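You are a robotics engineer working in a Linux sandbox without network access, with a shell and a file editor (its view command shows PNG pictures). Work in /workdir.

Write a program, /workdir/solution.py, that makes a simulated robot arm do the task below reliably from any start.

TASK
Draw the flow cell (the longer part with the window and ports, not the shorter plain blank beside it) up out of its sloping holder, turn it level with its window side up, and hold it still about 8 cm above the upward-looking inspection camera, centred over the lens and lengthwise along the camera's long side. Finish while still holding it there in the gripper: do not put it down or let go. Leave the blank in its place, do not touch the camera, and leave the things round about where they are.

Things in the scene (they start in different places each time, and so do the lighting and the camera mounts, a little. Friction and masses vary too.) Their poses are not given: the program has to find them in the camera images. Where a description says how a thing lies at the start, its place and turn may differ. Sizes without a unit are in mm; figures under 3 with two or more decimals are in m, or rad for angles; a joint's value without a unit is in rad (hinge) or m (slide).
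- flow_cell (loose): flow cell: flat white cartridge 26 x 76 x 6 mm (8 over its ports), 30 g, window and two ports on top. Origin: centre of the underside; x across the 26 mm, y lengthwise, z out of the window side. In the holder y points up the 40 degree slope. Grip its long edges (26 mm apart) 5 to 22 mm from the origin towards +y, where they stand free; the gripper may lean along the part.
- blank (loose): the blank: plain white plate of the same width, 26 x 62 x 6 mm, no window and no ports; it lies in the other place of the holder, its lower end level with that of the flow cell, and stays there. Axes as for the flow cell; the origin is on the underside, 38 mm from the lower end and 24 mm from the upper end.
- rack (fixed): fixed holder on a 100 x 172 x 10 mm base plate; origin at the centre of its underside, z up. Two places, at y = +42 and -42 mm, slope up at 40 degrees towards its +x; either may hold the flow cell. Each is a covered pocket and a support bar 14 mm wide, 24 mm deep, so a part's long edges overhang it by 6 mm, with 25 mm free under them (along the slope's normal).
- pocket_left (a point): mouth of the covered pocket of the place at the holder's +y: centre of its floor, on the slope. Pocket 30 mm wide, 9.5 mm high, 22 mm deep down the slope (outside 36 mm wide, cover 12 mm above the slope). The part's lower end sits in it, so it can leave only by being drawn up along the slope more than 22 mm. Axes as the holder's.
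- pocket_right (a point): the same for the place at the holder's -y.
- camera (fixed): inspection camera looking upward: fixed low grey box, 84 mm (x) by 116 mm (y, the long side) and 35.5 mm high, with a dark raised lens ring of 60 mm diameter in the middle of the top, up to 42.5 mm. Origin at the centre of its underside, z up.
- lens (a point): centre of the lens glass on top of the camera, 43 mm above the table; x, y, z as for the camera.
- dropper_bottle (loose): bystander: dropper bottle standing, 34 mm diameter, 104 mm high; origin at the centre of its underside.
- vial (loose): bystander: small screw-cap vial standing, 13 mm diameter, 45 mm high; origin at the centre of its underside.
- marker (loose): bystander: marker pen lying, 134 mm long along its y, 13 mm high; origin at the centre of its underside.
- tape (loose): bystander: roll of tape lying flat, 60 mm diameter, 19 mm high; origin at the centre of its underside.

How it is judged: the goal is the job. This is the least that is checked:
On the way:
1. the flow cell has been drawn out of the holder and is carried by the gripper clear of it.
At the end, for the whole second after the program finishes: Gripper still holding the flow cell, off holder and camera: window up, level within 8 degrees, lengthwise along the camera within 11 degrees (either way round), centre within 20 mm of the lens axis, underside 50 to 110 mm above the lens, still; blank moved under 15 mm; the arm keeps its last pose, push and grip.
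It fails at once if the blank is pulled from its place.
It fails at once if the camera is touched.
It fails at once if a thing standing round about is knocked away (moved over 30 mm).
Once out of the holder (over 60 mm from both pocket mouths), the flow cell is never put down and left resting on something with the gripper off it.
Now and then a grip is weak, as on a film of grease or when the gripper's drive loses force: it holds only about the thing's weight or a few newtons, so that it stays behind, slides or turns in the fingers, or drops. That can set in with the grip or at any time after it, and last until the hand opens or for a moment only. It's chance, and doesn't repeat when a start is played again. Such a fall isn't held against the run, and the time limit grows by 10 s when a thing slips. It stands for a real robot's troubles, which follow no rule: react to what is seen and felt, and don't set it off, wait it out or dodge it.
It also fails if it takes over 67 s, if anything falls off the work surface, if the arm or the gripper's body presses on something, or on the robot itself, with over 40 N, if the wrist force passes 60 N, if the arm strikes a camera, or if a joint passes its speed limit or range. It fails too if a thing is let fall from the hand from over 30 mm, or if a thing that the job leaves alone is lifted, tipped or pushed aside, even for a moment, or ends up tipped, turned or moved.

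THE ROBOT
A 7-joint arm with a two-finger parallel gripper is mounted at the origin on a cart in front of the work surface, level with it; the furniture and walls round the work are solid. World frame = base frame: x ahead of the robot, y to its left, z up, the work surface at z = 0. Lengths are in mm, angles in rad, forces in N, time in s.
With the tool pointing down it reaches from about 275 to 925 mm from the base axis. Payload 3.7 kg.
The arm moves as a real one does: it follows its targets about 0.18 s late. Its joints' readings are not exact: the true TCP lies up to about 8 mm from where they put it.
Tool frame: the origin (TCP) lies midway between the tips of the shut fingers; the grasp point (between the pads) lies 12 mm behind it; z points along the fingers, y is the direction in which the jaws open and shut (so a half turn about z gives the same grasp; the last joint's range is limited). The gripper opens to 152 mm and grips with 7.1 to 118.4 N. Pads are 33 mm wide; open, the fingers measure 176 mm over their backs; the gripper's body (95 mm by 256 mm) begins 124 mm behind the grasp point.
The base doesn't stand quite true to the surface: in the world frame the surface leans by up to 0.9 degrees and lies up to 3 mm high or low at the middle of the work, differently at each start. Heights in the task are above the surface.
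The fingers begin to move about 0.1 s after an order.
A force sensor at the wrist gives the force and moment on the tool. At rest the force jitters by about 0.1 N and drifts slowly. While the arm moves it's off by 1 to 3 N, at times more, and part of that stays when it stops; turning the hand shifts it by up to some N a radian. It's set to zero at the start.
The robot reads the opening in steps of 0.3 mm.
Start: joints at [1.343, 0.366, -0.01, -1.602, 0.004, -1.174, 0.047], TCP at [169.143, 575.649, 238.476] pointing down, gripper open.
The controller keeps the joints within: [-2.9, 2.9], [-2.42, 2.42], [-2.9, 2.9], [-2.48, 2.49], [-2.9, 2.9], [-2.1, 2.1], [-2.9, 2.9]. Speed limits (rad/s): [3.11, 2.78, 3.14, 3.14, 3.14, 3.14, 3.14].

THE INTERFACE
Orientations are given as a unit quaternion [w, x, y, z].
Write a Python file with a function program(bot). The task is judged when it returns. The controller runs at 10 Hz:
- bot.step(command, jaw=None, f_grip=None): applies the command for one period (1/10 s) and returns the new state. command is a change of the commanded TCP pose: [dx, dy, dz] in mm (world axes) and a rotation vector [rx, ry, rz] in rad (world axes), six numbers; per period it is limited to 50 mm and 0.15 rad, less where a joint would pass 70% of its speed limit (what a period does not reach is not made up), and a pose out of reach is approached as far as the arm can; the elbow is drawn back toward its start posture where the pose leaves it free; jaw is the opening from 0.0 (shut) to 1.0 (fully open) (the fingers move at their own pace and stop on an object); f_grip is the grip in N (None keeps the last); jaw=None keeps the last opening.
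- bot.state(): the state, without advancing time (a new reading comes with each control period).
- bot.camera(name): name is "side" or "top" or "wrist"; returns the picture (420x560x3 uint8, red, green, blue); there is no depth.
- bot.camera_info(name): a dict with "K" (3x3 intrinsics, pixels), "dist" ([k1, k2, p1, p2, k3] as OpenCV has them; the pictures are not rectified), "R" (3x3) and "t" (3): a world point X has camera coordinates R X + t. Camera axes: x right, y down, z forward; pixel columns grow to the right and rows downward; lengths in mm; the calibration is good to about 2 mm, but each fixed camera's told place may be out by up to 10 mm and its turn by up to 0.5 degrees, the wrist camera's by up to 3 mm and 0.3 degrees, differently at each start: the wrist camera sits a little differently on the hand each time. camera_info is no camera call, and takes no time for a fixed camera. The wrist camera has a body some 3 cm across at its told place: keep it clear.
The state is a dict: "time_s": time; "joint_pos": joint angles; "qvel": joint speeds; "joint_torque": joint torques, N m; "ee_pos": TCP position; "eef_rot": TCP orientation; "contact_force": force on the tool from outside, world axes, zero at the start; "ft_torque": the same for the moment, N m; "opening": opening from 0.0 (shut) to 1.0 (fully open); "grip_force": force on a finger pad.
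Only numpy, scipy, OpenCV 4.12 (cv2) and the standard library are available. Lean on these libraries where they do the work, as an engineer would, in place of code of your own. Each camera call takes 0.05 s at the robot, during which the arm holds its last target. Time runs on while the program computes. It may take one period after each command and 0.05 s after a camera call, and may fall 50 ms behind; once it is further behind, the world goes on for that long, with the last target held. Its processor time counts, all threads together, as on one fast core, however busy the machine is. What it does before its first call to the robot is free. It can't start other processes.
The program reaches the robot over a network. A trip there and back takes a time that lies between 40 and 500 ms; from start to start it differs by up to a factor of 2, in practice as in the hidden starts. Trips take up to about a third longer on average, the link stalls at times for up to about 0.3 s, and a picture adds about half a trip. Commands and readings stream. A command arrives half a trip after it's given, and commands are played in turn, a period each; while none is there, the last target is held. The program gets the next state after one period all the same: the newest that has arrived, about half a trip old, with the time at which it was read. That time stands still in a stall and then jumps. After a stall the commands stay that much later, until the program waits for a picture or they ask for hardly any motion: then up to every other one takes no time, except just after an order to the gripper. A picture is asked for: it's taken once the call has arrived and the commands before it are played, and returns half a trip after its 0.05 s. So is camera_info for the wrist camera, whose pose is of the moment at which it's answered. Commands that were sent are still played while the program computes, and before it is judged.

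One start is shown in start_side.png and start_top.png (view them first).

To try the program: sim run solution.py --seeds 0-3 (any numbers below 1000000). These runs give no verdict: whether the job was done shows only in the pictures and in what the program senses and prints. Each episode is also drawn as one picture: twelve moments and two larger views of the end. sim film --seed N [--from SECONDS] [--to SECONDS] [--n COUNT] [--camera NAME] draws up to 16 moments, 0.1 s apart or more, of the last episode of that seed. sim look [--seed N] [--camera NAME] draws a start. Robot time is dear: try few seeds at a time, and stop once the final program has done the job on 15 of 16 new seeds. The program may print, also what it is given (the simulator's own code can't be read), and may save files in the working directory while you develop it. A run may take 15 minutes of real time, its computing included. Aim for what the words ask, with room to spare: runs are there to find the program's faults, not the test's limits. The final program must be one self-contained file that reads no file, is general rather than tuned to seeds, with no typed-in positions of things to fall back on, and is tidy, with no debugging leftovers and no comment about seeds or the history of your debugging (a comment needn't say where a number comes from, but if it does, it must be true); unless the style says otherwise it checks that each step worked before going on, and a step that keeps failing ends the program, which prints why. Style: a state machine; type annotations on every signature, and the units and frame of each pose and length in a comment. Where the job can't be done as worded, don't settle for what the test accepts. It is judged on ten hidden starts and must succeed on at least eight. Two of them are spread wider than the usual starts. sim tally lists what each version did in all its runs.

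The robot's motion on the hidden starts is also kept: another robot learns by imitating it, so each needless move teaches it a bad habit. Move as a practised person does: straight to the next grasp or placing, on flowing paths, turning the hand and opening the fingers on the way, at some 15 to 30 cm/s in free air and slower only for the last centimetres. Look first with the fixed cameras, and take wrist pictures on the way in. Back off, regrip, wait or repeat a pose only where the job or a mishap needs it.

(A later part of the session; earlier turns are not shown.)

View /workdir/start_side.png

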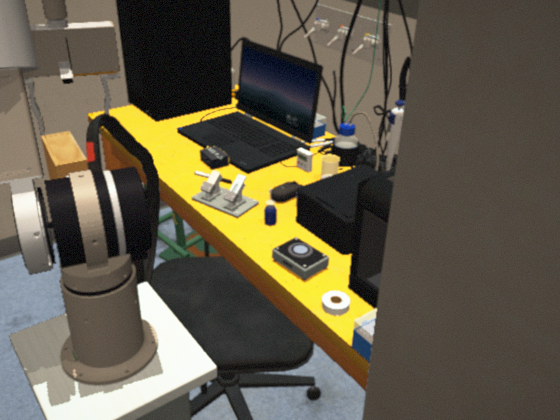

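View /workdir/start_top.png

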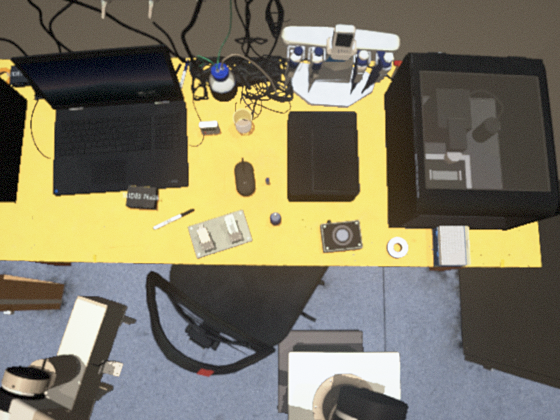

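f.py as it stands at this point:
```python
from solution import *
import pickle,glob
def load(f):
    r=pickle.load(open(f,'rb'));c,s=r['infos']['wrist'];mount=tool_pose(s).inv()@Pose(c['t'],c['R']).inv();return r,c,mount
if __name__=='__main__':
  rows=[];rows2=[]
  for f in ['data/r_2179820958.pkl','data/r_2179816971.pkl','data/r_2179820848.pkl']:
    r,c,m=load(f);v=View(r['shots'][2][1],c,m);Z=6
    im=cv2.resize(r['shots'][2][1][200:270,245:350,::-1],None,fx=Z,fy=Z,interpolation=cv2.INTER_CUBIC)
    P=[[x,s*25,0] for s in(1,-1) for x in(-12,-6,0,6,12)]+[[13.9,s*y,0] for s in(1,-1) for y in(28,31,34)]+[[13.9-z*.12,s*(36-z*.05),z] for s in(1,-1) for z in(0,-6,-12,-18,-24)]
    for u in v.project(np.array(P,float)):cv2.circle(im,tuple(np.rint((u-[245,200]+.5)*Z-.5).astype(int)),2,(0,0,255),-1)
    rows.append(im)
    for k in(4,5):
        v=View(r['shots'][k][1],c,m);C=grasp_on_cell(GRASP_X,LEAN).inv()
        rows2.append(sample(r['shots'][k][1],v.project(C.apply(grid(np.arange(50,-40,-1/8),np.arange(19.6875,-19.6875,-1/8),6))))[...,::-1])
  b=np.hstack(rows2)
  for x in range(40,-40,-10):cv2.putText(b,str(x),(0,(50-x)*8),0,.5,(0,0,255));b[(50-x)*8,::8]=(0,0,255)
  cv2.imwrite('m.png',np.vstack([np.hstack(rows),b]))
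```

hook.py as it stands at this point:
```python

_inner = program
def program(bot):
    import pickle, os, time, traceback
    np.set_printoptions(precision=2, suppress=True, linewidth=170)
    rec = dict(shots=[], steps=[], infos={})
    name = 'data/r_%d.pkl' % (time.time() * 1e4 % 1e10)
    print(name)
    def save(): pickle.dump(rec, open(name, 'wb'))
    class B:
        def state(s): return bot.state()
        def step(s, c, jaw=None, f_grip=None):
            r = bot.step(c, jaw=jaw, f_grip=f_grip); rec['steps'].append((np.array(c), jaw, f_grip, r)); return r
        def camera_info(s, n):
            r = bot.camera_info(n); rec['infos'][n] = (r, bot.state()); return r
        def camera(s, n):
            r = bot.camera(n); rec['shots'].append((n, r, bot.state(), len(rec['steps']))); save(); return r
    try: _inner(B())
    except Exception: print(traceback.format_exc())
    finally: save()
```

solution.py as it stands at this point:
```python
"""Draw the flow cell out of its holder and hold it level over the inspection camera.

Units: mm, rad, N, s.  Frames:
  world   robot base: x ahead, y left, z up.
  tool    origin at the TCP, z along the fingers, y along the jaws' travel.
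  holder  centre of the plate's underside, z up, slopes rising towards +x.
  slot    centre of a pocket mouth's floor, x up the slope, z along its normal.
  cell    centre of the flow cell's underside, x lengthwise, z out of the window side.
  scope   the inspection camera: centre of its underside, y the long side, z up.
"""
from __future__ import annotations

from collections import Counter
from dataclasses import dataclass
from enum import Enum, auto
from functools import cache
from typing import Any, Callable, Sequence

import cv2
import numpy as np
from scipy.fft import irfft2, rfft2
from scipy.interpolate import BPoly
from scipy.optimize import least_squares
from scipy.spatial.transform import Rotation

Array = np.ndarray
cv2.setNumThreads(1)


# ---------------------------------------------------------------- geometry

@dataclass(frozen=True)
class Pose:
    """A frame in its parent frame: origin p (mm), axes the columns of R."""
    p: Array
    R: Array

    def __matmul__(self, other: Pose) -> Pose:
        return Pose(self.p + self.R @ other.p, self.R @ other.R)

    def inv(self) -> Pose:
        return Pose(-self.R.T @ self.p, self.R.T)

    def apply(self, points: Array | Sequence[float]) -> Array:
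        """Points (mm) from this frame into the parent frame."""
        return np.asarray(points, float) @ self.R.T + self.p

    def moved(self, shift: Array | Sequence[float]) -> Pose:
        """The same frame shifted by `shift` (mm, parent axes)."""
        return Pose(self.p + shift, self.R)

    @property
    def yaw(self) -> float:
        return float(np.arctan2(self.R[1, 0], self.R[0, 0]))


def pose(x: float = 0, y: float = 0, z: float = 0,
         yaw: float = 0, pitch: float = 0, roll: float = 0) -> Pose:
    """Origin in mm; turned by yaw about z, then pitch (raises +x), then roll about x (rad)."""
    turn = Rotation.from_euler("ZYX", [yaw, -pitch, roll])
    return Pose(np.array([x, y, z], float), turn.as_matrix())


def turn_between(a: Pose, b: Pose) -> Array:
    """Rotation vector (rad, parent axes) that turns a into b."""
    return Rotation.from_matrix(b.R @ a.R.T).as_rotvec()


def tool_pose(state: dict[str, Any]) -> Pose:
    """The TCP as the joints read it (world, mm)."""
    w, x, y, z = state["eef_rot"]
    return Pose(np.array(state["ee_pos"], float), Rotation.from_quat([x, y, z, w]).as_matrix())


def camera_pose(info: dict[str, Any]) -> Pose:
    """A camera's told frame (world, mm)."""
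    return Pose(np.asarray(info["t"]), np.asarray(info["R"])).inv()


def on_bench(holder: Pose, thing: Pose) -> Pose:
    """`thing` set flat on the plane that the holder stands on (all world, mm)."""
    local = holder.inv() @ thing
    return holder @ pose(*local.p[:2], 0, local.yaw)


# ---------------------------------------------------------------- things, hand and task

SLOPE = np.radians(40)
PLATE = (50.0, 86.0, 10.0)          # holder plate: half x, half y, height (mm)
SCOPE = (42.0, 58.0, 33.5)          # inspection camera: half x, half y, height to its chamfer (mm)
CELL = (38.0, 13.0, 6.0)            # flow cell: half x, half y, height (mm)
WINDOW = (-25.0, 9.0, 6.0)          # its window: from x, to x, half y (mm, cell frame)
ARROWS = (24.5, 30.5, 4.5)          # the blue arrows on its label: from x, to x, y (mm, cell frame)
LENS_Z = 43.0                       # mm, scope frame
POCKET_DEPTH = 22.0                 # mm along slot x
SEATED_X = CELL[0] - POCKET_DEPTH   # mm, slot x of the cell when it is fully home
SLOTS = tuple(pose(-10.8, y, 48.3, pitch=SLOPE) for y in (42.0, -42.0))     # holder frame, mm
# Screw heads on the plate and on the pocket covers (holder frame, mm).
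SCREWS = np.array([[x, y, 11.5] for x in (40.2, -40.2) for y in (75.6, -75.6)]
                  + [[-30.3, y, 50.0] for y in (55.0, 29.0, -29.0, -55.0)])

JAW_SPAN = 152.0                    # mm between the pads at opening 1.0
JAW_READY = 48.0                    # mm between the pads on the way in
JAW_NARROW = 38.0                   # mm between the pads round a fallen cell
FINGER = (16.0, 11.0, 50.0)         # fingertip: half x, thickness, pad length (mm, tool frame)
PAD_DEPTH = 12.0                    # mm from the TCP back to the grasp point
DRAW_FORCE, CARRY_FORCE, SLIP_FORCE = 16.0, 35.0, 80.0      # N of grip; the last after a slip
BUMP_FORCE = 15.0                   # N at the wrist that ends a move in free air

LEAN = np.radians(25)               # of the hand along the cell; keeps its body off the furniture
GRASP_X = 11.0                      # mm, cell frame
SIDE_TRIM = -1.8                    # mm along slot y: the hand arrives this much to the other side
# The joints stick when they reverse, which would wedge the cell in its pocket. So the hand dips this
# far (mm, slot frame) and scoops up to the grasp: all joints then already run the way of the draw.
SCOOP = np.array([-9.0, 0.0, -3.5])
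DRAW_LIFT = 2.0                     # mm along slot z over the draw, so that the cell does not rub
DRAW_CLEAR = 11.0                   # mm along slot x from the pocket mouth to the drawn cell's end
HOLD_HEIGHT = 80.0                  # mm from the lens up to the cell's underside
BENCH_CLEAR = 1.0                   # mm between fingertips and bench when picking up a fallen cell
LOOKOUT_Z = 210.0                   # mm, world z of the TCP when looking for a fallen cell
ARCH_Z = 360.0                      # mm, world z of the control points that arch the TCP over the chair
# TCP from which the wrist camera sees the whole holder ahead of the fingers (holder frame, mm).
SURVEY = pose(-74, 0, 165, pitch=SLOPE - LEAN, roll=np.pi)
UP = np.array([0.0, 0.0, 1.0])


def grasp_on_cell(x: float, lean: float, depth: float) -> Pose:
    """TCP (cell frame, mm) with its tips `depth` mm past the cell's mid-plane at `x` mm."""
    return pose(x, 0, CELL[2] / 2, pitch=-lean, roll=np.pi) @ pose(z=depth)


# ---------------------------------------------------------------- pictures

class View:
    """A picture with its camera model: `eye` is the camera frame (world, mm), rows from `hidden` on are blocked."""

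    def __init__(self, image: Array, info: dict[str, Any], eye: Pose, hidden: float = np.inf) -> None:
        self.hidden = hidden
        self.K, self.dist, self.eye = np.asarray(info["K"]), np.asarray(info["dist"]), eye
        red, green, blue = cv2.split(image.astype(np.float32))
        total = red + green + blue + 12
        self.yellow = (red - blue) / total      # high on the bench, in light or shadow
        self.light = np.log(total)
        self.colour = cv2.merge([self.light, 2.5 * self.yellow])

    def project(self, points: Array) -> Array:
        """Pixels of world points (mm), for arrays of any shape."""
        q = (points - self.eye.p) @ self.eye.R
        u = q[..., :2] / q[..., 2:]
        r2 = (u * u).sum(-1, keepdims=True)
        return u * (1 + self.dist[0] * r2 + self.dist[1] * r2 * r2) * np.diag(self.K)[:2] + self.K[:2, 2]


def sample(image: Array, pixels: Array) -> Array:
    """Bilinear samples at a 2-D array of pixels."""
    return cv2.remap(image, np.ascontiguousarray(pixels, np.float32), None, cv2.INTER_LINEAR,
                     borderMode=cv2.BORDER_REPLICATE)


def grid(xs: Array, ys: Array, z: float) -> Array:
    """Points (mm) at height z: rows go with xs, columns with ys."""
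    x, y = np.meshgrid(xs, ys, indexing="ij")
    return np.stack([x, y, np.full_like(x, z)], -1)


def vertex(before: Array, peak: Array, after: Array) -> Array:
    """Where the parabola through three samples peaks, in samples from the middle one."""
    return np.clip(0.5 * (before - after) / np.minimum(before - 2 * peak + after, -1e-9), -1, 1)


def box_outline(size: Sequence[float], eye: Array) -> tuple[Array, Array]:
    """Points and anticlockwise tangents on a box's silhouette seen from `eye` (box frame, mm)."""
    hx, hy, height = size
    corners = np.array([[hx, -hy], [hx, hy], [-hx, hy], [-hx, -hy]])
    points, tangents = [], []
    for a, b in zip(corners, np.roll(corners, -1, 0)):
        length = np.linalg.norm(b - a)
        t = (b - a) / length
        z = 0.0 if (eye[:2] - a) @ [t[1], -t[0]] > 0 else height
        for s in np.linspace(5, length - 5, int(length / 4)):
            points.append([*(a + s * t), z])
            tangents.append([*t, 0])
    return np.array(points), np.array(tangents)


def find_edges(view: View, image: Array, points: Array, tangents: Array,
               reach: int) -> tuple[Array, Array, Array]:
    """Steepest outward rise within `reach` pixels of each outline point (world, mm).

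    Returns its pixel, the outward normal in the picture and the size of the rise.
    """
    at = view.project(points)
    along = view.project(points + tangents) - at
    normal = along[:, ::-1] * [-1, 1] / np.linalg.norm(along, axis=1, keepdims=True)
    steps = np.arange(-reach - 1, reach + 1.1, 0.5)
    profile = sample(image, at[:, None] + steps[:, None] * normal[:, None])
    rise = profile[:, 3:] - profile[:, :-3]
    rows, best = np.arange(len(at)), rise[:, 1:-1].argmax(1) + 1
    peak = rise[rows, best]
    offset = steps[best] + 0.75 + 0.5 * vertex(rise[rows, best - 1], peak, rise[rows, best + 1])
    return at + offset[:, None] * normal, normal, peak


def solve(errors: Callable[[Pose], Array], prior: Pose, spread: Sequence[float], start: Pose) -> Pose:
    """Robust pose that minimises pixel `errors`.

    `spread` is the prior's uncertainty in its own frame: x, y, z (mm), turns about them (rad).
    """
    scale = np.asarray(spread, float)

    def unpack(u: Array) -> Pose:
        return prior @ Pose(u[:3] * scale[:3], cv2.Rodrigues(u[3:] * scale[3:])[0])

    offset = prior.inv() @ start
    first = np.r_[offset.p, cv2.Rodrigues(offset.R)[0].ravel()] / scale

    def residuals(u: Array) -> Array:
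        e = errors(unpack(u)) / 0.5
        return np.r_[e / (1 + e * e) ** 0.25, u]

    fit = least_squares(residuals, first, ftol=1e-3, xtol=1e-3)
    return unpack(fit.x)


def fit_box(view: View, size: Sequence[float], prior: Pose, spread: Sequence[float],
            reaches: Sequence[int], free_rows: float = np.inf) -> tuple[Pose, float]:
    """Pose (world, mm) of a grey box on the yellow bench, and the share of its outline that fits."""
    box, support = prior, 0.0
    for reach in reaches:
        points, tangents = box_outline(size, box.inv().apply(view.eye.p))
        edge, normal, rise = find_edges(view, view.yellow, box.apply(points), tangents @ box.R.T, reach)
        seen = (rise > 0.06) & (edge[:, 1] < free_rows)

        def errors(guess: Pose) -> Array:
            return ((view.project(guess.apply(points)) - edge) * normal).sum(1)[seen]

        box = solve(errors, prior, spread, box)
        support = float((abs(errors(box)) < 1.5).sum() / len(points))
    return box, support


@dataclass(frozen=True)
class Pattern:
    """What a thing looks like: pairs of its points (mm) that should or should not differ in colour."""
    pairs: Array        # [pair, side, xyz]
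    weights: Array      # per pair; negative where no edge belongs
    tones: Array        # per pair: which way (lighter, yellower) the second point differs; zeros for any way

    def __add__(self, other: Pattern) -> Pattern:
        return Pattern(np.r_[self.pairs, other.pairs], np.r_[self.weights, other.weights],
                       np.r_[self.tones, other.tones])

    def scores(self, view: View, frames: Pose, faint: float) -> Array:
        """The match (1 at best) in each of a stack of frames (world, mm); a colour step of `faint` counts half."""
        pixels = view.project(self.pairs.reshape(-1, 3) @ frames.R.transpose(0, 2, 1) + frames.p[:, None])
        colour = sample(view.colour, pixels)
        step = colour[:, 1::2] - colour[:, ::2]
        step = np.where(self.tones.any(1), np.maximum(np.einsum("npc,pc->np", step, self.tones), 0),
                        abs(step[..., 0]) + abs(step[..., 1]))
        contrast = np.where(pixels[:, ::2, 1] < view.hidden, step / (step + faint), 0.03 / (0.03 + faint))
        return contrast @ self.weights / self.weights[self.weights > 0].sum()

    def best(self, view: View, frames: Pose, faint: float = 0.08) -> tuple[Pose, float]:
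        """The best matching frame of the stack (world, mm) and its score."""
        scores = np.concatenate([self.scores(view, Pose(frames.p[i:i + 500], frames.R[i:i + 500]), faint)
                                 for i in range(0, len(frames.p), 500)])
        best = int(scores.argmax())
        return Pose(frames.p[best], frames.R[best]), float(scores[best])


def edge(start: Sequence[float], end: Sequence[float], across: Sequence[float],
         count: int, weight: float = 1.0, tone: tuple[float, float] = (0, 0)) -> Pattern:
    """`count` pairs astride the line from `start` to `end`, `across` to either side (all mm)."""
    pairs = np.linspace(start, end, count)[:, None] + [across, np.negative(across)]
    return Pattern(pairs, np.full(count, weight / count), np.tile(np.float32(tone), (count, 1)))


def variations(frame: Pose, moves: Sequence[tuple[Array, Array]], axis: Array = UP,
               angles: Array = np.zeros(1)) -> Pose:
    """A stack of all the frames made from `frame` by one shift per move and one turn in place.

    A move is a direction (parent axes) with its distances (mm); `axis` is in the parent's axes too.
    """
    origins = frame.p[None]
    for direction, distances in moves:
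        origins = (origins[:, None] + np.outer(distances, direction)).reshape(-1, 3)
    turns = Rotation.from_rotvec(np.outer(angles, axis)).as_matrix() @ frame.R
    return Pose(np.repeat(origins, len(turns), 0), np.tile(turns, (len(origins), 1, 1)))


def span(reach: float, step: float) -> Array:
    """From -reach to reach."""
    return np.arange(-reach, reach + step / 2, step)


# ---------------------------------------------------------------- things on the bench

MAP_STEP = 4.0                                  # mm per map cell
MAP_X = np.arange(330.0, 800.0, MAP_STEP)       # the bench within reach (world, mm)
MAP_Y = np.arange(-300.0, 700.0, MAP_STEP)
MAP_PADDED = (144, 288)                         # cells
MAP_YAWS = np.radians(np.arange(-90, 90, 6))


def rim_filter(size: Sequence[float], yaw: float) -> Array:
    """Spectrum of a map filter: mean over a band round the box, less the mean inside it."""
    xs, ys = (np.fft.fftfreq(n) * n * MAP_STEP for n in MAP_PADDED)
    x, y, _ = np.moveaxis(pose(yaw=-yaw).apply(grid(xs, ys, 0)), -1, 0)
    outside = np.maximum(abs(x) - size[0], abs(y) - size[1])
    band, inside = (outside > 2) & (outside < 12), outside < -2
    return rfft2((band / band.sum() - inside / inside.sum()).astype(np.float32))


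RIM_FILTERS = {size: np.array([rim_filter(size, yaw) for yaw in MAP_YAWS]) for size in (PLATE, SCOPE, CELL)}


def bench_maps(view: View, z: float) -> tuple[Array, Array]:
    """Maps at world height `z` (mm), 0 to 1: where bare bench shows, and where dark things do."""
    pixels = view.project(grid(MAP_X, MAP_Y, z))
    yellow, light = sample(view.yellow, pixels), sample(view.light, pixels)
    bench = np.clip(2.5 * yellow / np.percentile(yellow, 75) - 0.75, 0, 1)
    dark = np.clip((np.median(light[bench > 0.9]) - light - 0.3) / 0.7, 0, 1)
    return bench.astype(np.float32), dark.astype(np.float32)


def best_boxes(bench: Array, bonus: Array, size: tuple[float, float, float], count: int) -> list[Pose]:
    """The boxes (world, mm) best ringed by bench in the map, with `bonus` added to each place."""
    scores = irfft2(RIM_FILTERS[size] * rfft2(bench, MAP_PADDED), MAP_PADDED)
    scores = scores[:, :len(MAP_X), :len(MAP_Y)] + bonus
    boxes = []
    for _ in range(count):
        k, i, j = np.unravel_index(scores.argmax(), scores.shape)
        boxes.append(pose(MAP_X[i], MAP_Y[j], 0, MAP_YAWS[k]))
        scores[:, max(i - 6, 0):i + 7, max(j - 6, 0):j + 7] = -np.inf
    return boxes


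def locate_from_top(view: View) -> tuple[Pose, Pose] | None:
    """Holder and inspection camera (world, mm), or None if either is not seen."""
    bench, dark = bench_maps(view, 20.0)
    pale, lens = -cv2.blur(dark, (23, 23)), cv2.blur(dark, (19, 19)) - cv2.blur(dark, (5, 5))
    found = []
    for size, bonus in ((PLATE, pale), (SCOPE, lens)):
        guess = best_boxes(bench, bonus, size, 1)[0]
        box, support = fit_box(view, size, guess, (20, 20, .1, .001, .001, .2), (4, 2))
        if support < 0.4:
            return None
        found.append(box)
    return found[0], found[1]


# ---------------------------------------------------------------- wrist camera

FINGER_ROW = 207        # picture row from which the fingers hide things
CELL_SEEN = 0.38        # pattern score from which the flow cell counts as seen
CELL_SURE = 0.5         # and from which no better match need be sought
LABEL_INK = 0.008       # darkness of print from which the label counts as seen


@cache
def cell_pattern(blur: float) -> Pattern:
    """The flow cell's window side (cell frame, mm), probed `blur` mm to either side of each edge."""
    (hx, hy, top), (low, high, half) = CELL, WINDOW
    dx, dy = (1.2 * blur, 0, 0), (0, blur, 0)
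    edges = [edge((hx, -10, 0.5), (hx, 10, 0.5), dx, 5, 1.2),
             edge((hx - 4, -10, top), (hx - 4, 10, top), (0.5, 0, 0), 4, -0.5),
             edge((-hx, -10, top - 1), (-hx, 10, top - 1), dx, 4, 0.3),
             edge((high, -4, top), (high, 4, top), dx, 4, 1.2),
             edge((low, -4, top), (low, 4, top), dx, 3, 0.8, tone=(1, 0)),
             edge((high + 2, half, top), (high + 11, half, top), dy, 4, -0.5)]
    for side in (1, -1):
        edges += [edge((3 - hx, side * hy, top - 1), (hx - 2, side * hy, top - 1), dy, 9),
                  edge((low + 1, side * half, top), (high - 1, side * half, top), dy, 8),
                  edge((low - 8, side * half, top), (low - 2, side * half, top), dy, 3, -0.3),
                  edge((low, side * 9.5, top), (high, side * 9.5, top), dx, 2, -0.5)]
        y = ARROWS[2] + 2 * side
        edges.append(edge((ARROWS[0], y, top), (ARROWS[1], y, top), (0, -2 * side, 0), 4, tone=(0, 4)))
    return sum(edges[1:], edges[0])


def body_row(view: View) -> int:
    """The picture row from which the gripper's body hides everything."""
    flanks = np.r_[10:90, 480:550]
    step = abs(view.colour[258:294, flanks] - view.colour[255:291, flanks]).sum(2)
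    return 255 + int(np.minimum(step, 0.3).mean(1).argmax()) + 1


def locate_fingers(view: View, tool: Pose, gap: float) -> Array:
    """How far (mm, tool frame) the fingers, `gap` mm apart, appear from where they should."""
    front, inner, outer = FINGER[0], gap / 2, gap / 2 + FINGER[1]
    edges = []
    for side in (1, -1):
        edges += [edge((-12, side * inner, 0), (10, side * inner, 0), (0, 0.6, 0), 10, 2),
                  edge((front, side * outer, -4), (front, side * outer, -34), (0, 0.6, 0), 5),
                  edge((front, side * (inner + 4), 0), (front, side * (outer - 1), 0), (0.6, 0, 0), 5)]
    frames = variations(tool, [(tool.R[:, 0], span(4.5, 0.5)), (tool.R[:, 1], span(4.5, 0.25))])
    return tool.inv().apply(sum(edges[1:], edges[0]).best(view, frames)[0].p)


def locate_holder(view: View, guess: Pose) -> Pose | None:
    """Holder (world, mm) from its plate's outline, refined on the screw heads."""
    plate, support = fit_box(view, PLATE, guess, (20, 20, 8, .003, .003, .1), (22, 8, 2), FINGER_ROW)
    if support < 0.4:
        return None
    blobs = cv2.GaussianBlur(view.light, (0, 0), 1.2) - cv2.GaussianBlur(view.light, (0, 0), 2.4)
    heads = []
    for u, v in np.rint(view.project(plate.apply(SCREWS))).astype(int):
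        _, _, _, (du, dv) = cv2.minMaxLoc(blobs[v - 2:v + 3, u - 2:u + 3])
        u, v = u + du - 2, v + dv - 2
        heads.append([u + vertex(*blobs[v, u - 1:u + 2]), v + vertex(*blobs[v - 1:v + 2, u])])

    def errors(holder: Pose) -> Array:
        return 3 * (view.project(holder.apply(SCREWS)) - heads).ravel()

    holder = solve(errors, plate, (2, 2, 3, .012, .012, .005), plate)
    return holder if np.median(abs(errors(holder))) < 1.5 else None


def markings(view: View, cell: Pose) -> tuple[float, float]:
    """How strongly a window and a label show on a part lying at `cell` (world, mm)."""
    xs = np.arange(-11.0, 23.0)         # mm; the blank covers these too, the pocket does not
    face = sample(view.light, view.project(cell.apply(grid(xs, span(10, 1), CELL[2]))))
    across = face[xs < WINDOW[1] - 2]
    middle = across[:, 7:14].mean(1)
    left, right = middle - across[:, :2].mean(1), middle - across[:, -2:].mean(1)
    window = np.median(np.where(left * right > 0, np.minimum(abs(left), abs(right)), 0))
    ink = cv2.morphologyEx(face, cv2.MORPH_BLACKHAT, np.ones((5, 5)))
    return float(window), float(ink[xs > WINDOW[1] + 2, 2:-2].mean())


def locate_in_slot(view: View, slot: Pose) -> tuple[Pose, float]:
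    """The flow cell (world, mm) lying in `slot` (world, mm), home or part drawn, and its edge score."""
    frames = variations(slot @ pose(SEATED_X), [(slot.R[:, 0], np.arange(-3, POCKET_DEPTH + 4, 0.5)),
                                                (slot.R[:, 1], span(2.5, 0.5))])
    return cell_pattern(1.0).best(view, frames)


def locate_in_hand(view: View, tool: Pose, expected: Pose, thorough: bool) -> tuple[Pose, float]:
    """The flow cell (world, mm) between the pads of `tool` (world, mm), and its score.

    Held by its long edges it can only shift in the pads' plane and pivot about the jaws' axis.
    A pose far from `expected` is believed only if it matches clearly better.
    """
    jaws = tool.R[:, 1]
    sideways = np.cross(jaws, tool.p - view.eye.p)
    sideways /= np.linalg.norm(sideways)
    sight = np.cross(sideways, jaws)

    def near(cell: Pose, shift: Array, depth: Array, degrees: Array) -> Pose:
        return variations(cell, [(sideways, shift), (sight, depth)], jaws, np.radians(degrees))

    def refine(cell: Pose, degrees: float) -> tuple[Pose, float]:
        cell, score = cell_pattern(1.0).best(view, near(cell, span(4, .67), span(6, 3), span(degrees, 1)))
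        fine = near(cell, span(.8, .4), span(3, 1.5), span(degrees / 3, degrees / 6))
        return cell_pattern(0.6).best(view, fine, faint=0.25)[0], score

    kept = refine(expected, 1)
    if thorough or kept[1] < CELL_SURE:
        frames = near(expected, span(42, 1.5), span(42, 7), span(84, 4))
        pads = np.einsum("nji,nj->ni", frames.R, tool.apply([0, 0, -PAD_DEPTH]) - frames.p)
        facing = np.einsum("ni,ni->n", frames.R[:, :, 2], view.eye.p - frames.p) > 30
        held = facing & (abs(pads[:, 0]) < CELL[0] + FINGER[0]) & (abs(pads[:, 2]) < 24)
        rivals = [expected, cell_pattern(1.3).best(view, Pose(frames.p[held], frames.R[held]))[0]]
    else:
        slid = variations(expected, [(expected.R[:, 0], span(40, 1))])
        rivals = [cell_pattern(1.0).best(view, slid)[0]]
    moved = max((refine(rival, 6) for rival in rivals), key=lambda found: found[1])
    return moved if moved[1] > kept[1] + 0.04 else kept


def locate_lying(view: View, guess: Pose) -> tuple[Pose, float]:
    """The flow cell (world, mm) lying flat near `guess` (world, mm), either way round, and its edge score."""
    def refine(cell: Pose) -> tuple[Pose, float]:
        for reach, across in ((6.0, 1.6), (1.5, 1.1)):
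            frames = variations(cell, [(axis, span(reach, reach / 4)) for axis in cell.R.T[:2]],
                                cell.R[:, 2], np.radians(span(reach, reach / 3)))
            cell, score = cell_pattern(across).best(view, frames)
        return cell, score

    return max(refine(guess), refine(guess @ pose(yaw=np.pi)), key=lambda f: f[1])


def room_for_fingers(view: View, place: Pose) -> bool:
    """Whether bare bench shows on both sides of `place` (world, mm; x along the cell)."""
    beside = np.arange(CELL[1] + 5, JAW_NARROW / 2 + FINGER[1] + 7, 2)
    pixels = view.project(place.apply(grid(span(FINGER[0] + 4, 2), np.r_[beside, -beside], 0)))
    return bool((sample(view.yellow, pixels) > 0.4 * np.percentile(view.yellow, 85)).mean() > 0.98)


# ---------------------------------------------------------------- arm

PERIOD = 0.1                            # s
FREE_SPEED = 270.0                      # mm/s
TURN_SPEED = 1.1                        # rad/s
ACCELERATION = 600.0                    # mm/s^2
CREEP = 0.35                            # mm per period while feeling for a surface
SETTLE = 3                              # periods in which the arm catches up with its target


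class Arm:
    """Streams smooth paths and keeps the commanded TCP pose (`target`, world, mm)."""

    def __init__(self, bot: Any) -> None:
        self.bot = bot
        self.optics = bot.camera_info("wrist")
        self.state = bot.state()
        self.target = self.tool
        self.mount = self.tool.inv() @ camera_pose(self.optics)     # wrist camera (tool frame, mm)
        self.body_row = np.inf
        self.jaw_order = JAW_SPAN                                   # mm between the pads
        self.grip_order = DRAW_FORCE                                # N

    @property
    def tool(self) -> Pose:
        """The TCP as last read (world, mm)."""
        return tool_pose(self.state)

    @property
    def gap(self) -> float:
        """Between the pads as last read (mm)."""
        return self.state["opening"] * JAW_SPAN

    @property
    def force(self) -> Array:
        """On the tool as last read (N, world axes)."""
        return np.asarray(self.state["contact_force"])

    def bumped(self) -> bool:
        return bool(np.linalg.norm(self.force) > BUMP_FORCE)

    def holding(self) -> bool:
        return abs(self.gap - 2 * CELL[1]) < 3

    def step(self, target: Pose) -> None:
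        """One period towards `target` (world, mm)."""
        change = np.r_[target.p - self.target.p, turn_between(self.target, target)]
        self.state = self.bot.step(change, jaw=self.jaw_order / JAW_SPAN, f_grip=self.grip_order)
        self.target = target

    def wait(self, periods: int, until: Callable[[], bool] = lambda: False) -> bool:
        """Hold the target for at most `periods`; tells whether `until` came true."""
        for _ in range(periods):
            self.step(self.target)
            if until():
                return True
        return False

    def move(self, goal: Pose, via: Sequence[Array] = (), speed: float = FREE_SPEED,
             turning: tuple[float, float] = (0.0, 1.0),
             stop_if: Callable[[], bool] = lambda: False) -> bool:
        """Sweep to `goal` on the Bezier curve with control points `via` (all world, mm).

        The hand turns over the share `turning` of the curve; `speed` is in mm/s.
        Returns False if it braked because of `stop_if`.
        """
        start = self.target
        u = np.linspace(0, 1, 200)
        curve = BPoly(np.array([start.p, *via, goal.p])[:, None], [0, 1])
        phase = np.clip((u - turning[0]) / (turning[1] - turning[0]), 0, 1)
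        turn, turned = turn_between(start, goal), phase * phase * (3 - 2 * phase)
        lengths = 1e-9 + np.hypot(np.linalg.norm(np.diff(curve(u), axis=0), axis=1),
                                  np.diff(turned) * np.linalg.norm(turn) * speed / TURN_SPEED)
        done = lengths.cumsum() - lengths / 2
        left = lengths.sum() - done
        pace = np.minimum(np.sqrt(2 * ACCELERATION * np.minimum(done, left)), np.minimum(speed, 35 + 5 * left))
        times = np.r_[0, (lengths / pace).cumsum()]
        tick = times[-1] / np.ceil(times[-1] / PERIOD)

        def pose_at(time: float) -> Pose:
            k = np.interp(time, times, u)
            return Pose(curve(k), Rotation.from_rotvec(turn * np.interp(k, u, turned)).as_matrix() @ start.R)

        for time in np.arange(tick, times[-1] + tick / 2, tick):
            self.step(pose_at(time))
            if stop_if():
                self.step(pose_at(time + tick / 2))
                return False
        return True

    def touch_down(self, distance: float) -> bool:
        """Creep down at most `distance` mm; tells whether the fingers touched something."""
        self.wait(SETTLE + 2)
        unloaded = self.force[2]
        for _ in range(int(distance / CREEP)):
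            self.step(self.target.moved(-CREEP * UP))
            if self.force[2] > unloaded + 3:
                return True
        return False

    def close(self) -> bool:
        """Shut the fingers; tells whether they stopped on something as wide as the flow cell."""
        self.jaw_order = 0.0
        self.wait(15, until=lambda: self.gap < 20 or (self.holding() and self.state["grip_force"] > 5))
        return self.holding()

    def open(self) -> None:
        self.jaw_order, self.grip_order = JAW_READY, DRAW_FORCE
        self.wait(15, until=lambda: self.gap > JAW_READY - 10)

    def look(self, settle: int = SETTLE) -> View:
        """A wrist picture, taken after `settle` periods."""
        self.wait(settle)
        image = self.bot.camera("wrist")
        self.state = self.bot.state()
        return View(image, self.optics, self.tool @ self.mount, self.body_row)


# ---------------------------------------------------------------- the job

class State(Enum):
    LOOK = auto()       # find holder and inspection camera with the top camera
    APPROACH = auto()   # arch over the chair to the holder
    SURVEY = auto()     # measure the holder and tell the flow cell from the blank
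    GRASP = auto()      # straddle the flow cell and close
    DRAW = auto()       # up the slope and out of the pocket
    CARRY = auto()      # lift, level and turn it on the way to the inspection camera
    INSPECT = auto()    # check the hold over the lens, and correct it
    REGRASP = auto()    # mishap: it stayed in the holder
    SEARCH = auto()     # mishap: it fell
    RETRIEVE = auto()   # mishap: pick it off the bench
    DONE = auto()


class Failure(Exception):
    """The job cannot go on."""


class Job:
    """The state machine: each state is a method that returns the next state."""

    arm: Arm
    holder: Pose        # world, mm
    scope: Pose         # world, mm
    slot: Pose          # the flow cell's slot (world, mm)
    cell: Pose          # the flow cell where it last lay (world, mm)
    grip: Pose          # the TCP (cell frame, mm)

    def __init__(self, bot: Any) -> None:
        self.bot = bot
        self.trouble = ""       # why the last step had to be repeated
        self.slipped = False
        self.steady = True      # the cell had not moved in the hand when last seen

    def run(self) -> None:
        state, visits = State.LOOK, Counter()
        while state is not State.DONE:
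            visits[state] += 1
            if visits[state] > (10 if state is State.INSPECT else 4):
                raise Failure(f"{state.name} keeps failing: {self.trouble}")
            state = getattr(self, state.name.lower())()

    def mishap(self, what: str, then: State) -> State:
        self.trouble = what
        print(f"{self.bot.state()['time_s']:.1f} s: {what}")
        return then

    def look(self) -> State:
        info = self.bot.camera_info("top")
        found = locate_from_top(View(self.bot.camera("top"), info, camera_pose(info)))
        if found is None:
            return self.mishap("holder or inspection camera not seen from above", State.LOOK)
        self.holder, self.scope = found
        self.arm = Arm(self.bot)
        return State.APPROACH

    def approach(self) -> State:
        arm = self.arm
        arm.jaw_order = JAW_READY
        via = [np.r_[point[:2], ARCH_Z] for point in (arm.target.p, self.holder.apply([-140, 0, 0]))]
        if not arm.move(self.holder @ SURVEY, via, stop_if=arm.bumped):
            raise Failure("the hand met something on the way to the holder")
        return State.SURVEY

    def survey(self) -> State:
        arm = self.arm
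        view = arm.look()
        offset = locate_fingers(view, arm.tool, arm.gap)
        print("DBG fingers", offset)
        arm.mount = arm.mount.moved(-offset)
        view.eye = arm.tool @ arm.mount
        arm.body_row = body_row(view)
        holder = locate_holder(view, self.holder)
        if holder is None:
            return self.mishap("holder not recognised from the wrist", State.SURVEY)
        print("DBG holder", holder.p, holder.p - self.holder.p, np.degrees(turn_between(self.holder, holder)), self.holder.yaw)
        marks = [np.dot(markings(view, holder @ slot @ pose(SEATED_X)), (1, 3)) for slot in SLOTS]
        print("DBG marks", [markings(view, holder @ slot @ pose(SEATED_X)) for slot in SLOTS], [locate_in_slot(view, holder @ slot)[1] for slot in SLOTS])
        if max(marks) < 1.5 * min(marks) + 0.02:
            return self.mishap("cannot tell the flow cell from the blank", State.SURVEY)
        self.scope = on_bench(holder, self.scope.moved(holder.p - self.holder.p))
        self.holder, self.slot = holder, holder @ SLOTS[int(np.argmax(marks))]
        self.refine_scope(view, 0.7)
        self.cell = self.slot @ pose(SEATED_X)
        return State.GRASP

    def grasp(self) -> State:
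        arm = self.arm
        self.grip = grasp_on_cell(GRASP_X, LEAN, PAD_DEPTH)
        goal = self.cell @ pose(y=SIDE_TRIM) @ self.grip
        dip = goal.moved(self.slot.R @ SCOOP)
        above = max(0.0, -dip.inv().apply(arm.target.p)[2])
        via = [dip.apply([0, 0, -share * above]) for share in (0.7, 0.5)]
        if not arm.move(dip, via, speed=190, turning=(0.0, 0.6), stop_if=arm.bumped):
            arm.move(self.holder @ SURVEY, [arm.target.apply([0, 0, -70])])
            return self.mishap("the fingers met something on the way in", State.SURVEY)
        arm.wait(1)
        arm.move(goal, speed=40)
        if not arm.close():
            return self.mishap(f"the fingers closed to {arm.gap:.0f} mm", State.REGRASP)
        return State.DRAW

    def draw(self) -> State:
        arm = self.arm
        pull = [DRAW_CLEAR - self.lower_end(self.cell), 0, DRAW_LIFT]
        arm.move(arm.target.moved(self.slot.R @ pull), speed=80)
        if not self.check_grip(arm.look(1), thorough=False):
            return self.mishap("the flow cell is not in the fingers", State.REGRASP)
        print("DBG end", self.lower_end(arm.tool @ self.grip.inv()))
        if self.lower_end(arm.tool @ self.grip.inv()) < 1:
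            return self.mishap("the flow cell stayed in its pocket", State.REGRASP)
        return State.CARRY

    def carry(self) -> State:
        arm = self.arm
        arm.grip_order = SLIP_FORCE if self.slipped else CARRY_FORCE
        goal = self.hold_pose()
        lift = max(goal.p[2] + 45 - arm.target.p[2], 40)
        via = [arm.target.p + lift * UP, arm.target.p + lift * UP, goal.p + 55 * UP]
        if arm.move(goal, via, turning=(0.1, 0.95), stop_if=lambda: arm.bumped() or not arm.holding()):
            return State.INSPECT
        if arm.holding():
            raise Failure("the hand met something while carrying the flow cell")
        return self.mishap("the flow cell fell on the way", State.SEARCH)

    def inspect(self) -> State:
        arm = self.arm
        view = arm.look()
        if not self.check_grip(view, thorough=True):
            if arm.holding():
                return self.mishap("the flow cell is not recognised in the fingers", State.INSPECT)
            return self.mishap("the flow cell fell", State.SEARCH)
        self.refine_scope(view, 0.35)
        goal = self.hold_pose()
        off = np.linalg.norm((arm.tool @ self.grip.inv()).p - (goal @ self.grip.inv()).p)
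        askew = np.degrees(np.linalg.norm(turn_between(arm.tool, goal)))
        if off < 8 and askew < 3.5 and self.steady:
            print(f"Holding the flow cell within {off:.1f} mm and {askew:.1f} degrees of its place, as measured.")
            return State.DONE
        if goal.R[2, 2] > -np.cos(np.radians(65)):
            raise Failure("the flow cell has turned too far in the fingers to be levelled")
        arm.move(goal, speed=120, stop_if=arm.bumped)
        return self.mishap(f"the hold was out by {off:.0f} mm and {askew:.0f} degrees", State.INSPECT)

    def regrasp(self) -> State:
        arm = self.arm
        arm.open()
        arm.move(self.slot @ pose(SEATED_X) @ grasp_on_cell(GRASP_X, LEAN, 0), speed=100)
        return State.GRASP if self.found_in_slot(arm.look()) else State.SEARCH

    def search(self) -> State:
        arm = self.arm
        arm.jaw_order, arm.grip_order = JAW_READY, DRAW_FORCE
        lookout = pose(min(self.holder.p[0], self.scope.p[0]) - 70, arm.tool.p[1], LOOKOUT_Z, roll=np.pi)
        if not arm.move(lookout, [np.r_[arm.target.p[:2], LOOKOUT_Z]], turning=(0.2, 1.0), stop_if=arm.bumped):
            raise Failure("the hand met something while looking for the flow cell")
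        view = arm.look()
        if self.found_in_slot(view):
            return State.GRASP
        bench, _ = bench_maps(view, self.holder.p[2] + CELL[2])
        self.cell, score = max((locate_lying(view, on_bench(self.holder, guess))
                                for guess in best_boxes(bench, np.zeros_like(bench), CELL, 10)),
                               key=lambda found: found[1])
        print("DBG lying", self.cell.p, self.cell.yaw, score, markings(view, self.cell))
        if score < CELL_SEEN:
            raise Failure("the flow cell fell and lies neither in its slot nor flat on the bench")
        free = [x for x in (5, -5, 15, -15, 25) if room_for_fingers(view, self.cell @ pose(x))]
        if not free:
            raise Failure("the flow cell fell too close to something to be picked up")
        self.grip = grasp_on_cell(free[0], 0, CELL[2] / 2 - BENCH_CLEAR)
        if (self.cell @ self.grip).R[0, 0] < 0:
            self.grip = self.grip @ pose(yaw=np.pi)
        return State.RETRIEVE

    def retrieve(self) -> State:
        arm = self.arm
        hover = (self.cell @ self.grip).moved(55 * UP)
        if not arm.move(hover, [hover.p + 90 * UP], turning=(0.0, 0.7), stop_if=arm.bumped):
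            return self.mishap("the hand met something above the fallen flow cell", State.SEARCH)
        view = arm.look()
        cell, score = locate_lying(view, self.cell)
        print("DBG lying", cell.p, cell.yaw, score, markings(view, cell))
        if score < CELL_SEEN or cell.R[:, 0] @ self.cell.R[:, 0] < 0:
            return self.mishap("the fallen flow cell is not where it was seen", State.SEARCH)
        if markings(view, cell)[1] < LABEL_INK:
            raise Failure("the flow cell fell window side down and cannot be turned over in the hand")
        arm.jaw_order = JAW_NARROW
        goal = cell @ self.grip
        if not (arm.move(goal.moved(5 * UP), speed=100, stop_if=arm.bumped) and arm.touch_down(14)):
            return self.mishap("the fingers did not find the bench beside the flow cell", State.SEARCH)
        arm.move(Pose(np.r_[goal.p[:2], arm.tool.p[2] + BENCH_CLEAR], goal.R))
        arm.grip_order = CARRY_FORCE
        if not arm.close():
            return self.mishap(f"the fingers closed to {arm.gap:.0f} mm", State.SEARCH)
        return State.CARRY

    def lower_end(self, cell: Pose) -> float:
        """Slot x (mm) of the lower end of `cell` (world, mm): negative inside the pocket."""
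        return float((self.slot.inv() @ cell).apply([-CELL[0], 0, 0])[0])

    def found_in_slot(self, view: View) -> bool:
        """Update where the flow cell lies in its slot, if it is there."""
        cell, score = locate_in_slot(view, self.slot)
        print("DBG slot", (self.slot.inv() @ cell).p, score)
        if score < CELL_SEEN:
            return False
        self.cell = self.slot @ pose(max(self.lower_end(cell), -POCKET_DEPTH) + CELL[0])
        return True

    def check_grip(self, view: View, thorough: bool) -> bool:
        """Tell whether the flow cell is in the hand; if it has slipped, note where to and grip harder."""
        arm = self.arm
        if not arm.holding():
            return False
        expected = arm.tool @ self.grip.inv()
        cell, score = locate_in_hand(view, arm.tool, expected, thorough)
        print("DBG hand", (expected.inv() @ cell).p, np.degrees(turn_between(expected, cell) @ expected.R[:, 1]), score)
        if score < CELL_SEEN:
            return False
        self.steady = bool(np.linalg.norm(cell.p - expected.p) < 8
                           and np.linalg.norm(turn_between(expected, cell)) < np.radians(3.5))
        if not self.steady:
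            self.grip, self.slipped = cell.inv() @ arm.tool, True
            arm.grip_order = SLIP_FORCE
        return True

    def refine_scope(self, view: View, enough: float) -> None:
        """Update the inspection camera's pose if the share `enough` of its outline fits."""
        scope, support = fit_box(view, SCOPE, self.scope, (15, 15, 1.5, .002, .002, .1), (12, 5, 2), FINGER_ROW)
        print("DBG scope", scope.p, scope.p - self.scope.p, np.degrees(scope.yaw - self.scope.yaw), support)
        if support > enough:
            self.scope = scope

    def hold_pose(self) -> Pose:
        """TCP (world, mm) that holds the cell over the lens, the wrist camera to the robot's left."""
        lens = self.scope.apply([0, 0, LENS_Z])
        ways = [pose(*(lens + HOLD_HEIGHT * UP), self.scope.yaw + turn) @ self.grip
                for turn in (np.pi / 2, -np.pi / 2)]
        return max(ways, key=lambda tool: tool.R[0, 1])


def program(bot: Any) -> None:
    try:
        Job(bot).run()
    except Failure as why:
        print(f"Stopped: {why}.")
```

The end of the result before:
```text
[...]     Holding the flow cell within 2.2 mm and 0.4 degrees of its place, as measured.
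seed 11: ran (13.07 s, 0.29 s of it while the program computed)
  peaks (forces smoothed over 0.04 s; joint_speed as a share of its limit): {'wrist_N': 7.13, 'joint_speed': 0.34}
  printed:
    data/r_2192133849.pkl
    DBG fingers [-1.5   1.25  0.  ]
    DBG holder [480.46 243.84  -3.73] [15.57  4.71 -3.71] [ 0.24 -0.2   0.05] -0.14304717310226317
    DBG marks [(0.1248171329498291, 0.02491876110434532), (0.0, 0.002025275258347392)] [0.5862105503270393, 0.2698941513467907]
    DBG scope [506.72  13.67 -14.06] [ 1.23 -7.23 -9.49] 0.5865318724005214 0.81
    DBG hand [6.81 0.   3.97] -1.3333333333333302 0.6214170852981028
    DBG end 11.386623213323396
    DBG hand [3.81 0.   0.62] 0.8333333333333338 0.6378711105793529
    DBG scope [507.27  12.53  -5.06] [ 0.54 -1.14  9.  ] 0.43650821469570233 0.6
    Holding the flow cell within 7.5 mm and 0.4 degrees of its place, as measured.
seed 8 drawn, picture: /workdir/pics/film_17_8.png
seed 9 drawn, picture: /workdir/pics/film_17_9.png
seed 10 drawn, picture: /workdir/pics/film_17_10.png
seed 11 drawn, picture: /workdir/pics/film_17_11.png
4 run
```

```bash
cd /workdir; cat > t5.py <<'E'
from f import *
np.set_printoptions(precision=1,suppress=True,linewidth=200)
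for f in sorted(glob.glob('data/r_*')):
    r,c,m=load(f);I=pose();old=f<'data/r_218';k=2 if old else 1
    top=r['infos']['top'][0];h,sc=locate_from_top(View(r['shots'][0][1],top,camera_pose(top)))
    v=View(r['shots'][k][1],c,m);o=locate_fingers(v,I,r['shots'][k][2]['opening']*152);m=m.moved(-o)
    v.eye=tool_pose(r['shots'][k][2])@m;H=locate_holder(v,h)
    s1=on_bench(H,sc.moved(H.p-h.p));s0=on_bench(H,sc)
    s2,q=fit_box(v,SCOPE,s1,(15,15,.1,.001,.001,.1),(12,5,2),FINGER_ROW)
    w=View(r['shots'][-1][1],c,tool_pose(r['shots'][-1][2])@m)
    s3,q3=fit_box(w,SCOPE,s1,(15,15,.1,.001,.001,.1),(20,8,2),FINGER_ROW)
    s4,q4=fit_box(w,SCOPE,s1,(15,15,10,.001,.001,.1),(20,8,2),FINGER_ROW)
    print(f[-9:],'top',(s3.p-s0.p)[:2],'off',(s3.p-s1.p)[:2],'surv',(s3.p-s2.p)[:2],round(q,2),'free',s4.p-s3.p,round(q3,2),round(q4,2),np.degrees([s3.yaw-s1.yaw,s3.yaw-s2.yaw]))
E
python3 t5.py
```

```text
16971.pkl top [ 11.9 -15.1] off [ 0.5 -5.6] surv [ 0.5 -5.6] 0.0 free [ 0.1 -2.6 -6.1] 0.52 0.57 [1.7 1.7]
20848.pkl top [-3.1 -0.3] off [ 2.7 -0.2] surv [ 4.5 -8.7] 0.32 free [  0.5  -4.3 -10.6] 0.4 0.58 [0.7 0.1]
20958.pkl top [-0.4 -0.4] off [ 2.3 -4.1] surv [-0.3 -7. ] 0.67 free [ 0.2 -2.2 -5.1] 0.43 0.5 [ 2.2 -0.5]
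14462.pkl top [ 13.3 -10.1] off [  1.8 -12.4] surv [  1.8 -12.4] 0.0 free [-0.1 -1.4 -3.1] 0.68 0.69 [2.2 2.2]
18504.pkl top [0.2 1.2] off [-2.6 -6.5] surv [ 2.4 -4.1] 0.44 free [-0.2 -1.1 -2.9] 0.62 0.64 [ 0.6 -0.3]
19369.pkl top [ 4.7 -4.5] off [-1.5 -8.1] surv [ -1.1 -10.3] 0.74 free [-0.2 -1.7 -4.7] 0.64 0.65 [0.9 0.2]
19439.pkl top [2.4 3.5] off [ 0.1 -9.2] surv [ 3.1 -5. ] 0.43 free [-0.2 -1.6 -4.3] 0.61 0.63 [ 1.4 -1.1]
76086.pkl top [ 5.1 -3.6] off [ 7.  -7.6] surv [  8.3 -10. ] 0.55 free [-0.   0.1  0.2] 0.64 0.64 [ 0.3 -0.2]
28499.pkl top [ 1.4 -9.9] off [ -2.  -10.4] surv [ -2.4 -11.1] 0.39 free [-0.2 -1.  -2.7] 0.62 0.62 [2.2 3.2]
33568.pkl top [3.2 1.9] off [ 0.1 -6.6] surv [ 3.2 -2.9] 0.24 free [-0.2 -1.7 -4.4] 0.64 0.65 [0.7 0.3]
33849.pkl top [17.3 -3.5] off [ 1.7 -8.2] surv [ 2.9 -8.9] 0.75 free [-0.1  0.4  0.9] 0.6 0.6 [1.  0.9]
34102.pkl top [-6.  -5.2] off [ 1.2 -5.2] surv [ 0.8 -6. ] 0.8 free [ 0.1 -0.5 -1.3] 0.65 0.66 [1.2 0.5]
```

```bash
cd /workdir; python3 - <<'E'
s=open('solution.py').read()
def rep(a,b):
    global s
    assert s.count(a)>=1,a
    s=s.replace(a,b)
def between(a,b,new):
    global s
    i=s.index(a);j=s.index(b,i);s=s[:i]+new+s[j:]
rep("        self.refine_scope(view, 0.7)\n","")
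rep("self.scope.moved(holder.p - self.holder.p)","self.scope.moved(holder.p - self.holder.p + SCOPE_TRIM)")
rep("HOLD_HEIGHT = 80","SCOPE_TRIM = np.array([0.0, -7.0, 0.0])     # mm, world: the arm's error there, less that at the holder\nHOLD_HEIGHT = 80")
between("    def refine_scope","    def hold_pose","")
rep("        self.refine_scope(view, 0.35)\n",'''        scope, support = fit_box(view, SCOPE, self.scope, (15, 15, .1, .001, .001, .1), (14, 5, 2), FINGER_ROW)
        print("DBG scope", scope.p, scope.p - self.scope.p, np.degrees(scope.yaw - self.scope.yaw), support)
        if support > 0.3:
            self.scope = scope
        elif not self.slipped:
            return self.mishap("the inspection camera is not recognised from the wrist", State.INSPECT)
''')
rep("GRASP_X = 11.0","GRASP_X = 12.0")
rep('''        self.steady = bool(np.linalg.norm(cell.p - expected.p) < 8
                           and np.linalg.norm(turn_between(expected, cell)) < np.radians(3.5))
''','''        # One picture tells a shift along the line of sight less well than one across it.
        sight = (expected.p - view.eye.p) / np.linalg.norm(expected.p - view.eye.p)
        shift = cell.p - expected.p
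        self.steady = bool(np.linalg.norm(shift - 0.55 * (shift @ sight) * sight) < 7
                           and np.linalg.norm(turn_between(expected, cell)) < np.radians(4.5))
''')
rep("off < 8 and","off < 9 and")
rep('''    def step(self, target''','''    def firm(self) -> bool:
        return self.holding() and self.state["grip_force"] > DRAW_FORCE / 2

    def step(self, target''')
rep('''stopped on something as wide as the flow cell."""''','''press on something as wide as the flow cell."""''')
rep('''        self.wait(15, until=lambda: self.gap < 20 or (self.holding() and self.state["grip_force"] > 5))
        return self.holding()''','''        self.wait(15, until=lambda: self.gap < 20 or self.firm())
        return self.firm()''')
rep('f"the fingers closed to {arm.gap:.0f} mm"','f"no firm grip at an opening of {arm.gap:.0f} mm"')
between('        print("DBG end"','        return State.CARRY','''        cell = arm.tool @ self.grip.inv()
        print("DBG end", self.lower_end(cell))
        if self.lower_end(cell) < 1:
            return self.mishap("the flow cell stayed in its pocket", State.REGRASP)
        in_line = np.linalg.norm(turn_between(self.slot, cell)) < np.radians(5)
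        if in_line and not (self.steady and arm.firm()):
            push = [-self.lower_end(cell) - 7, 0, -DRAW_LIFT]
            arm.move(arm.target.moved(self.slot.R @ push), speed=40, stop_if=arm.bumped)
            arm.wait(2)
            return self.mishap("the grip is weak; the flow cell goes back for a new one", State.REGRASP)
''')
open('solution.py','w').write(s)
h=open('hook.py').read()
open('hook_t.py','w').write(h.replace("            r = bot.step(c, jaw=jaw, f_grip=f_grip);","""            if jaw == 0: s.n += 1
            elif s.n and not s.done: s.done = s.n > 12
            if jaw == 0 and not s.done:
                if MODE == 'stay' and s.n > 5: jaw = 26.9/152
                if MODE == 'part' and s.n > 12: jaw = 26.9/152 if s.n < 14 else 0
                if MODE[:4] == 'drop' and f_grip > 20:
                    s.m += 1
                    if s.m > int(MODE[4:]): jaw = 26.9/152 if s.m < int(MODE[4:]) + 4 else 0
            r = bot.step(c, jaw=jaw, f_grip=f_grip)
            if MODE == 'feel' and not s.done and s.n > 10: r = dict(r, grip_force=1.0)
            pass;""").replace("    class B:","    class B:\n        n=0;m=0;done=False").replace("def state(s): return bot.state()","def state(s): return dict(bot.state(), grip_force=1.0) if MODE=='feel' and not s.done and s.n>10 else bot.state()"))
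E
cat > tm.sh <<'E'
(cat solution.py; echo "MODE='$1'"; cat hook_t.py) > dev_$1.py; sim run dev_$1.py --seeds $2 | grep -v 'DBG \(fing\|holder\|marks\)'
E
sh tm.sh stay 12; sh tm.sh feel 13; sh tm.sh drop14 14
```

```text
seed 12: ran (18.5 s, 0.88 s of it while the program computed)
  peaks (forces smoothed over 0.04 s; joint_speed as a share of its limit): {'wrist_N': 9.83, 'joint_speed': 0.32}
  printed:
    data/r_2194024325.pkl
    DBG hand [-33.6    0.    -2.58] 2.0000000000000107 0.5579580456195998
    DBG end -22.078975951344184
    8.5 s: the flow cell stayed in its pocket
    DBG slot [16.  -2.5  0. ] 0.5337954298313163
    DBG hand [6.45 0.   4.33] -1.1666666666666705 0.6616987451460017
    DBG end 11.291746248615055
    DBG hand [6.45 0.   4.33] -0.8333333333333337 0.7141236171736648
    DBG scope [480.46 110.25   1.92] [ 4.1  -1.69 -0.  ] 1.542392743920739 0.64
    Holding the flow cell within 3.0 mm and 1.6 degrees of its place, as measured.
seed 12 drawn, picture: /workdir/pics/film_18_12.png
1 run
seed 13: ran (22.27 s, 0.3 s of it while the program computed)
  peaks (forces smoothed over 0.04 s; joint_speed as a share of its limit): {'wrist_N': 6.85, 'joint_speed': 0.31}
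  printed:
    data/r_2194385090.pkl
    DBG hand [2.21 0.   0.05] 1.3333333333333375 0.5631347230654441
    DBG end 11.179309002850701
    9.1 s: the grip is weak; the flow cell goes back for a new one
    DBG slot [18.   1.5  0. ] 0.3741700359400122
    DBG slot [19.  2. -0.] 0.415916161522901
    DBG hand [ 0.02  0.   -0.01] 0.0 0.5778396293877662
    DBG end 11.3547732720452
    DBG hand [ 4.28 -0.    4.23] -1.0000000000000004 0.6064034357923216
    DBG scope [461.17  60.3    2.49] [ 2.25  0.97 -0.05] 1.3247221014143657 0.67
    Holding the flow cell within 2.1 mm and 1.2 degrees of its place, as measured.
seed 13 drawn, picture: /workdir/pics/film_19_13.png
1 run
seed 14: ran (19.81 s, 0.99 s of it while the program computed)
  peaks (forces smoothed over 0.04 s; joint_speed as a share of its limit): {'wrist_N': 2.39, 'joint_speed': 0.32}
  printed:
    data/r_2194922893.pkl
    DBG hand [5.51 0.   3.13] -0.16666666666667043 0.7288718749255988
    DBG end 11.146984691442299
    11.7 s: the flow cell fell on the way
    DBG slot [16.  -2.5  0. ] 0.27656638923422466
    DBG lying [513.78 104.58   1.17] 1.7627714446802352 0.5514746234120463 (0.18697404861450195, 0.002576136961579323)
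    DBG lying [514.59 100.54   1.18] 1.7016887188924776 0.5812188743013474 (0.17144465446472168, 0.002056519500911236)
    Stopped: the flow cell fell window side down and cannot be turned over in the hand.
seed 14 drawn, picture: /workdir/pics/film_20_14.png
1 run
```

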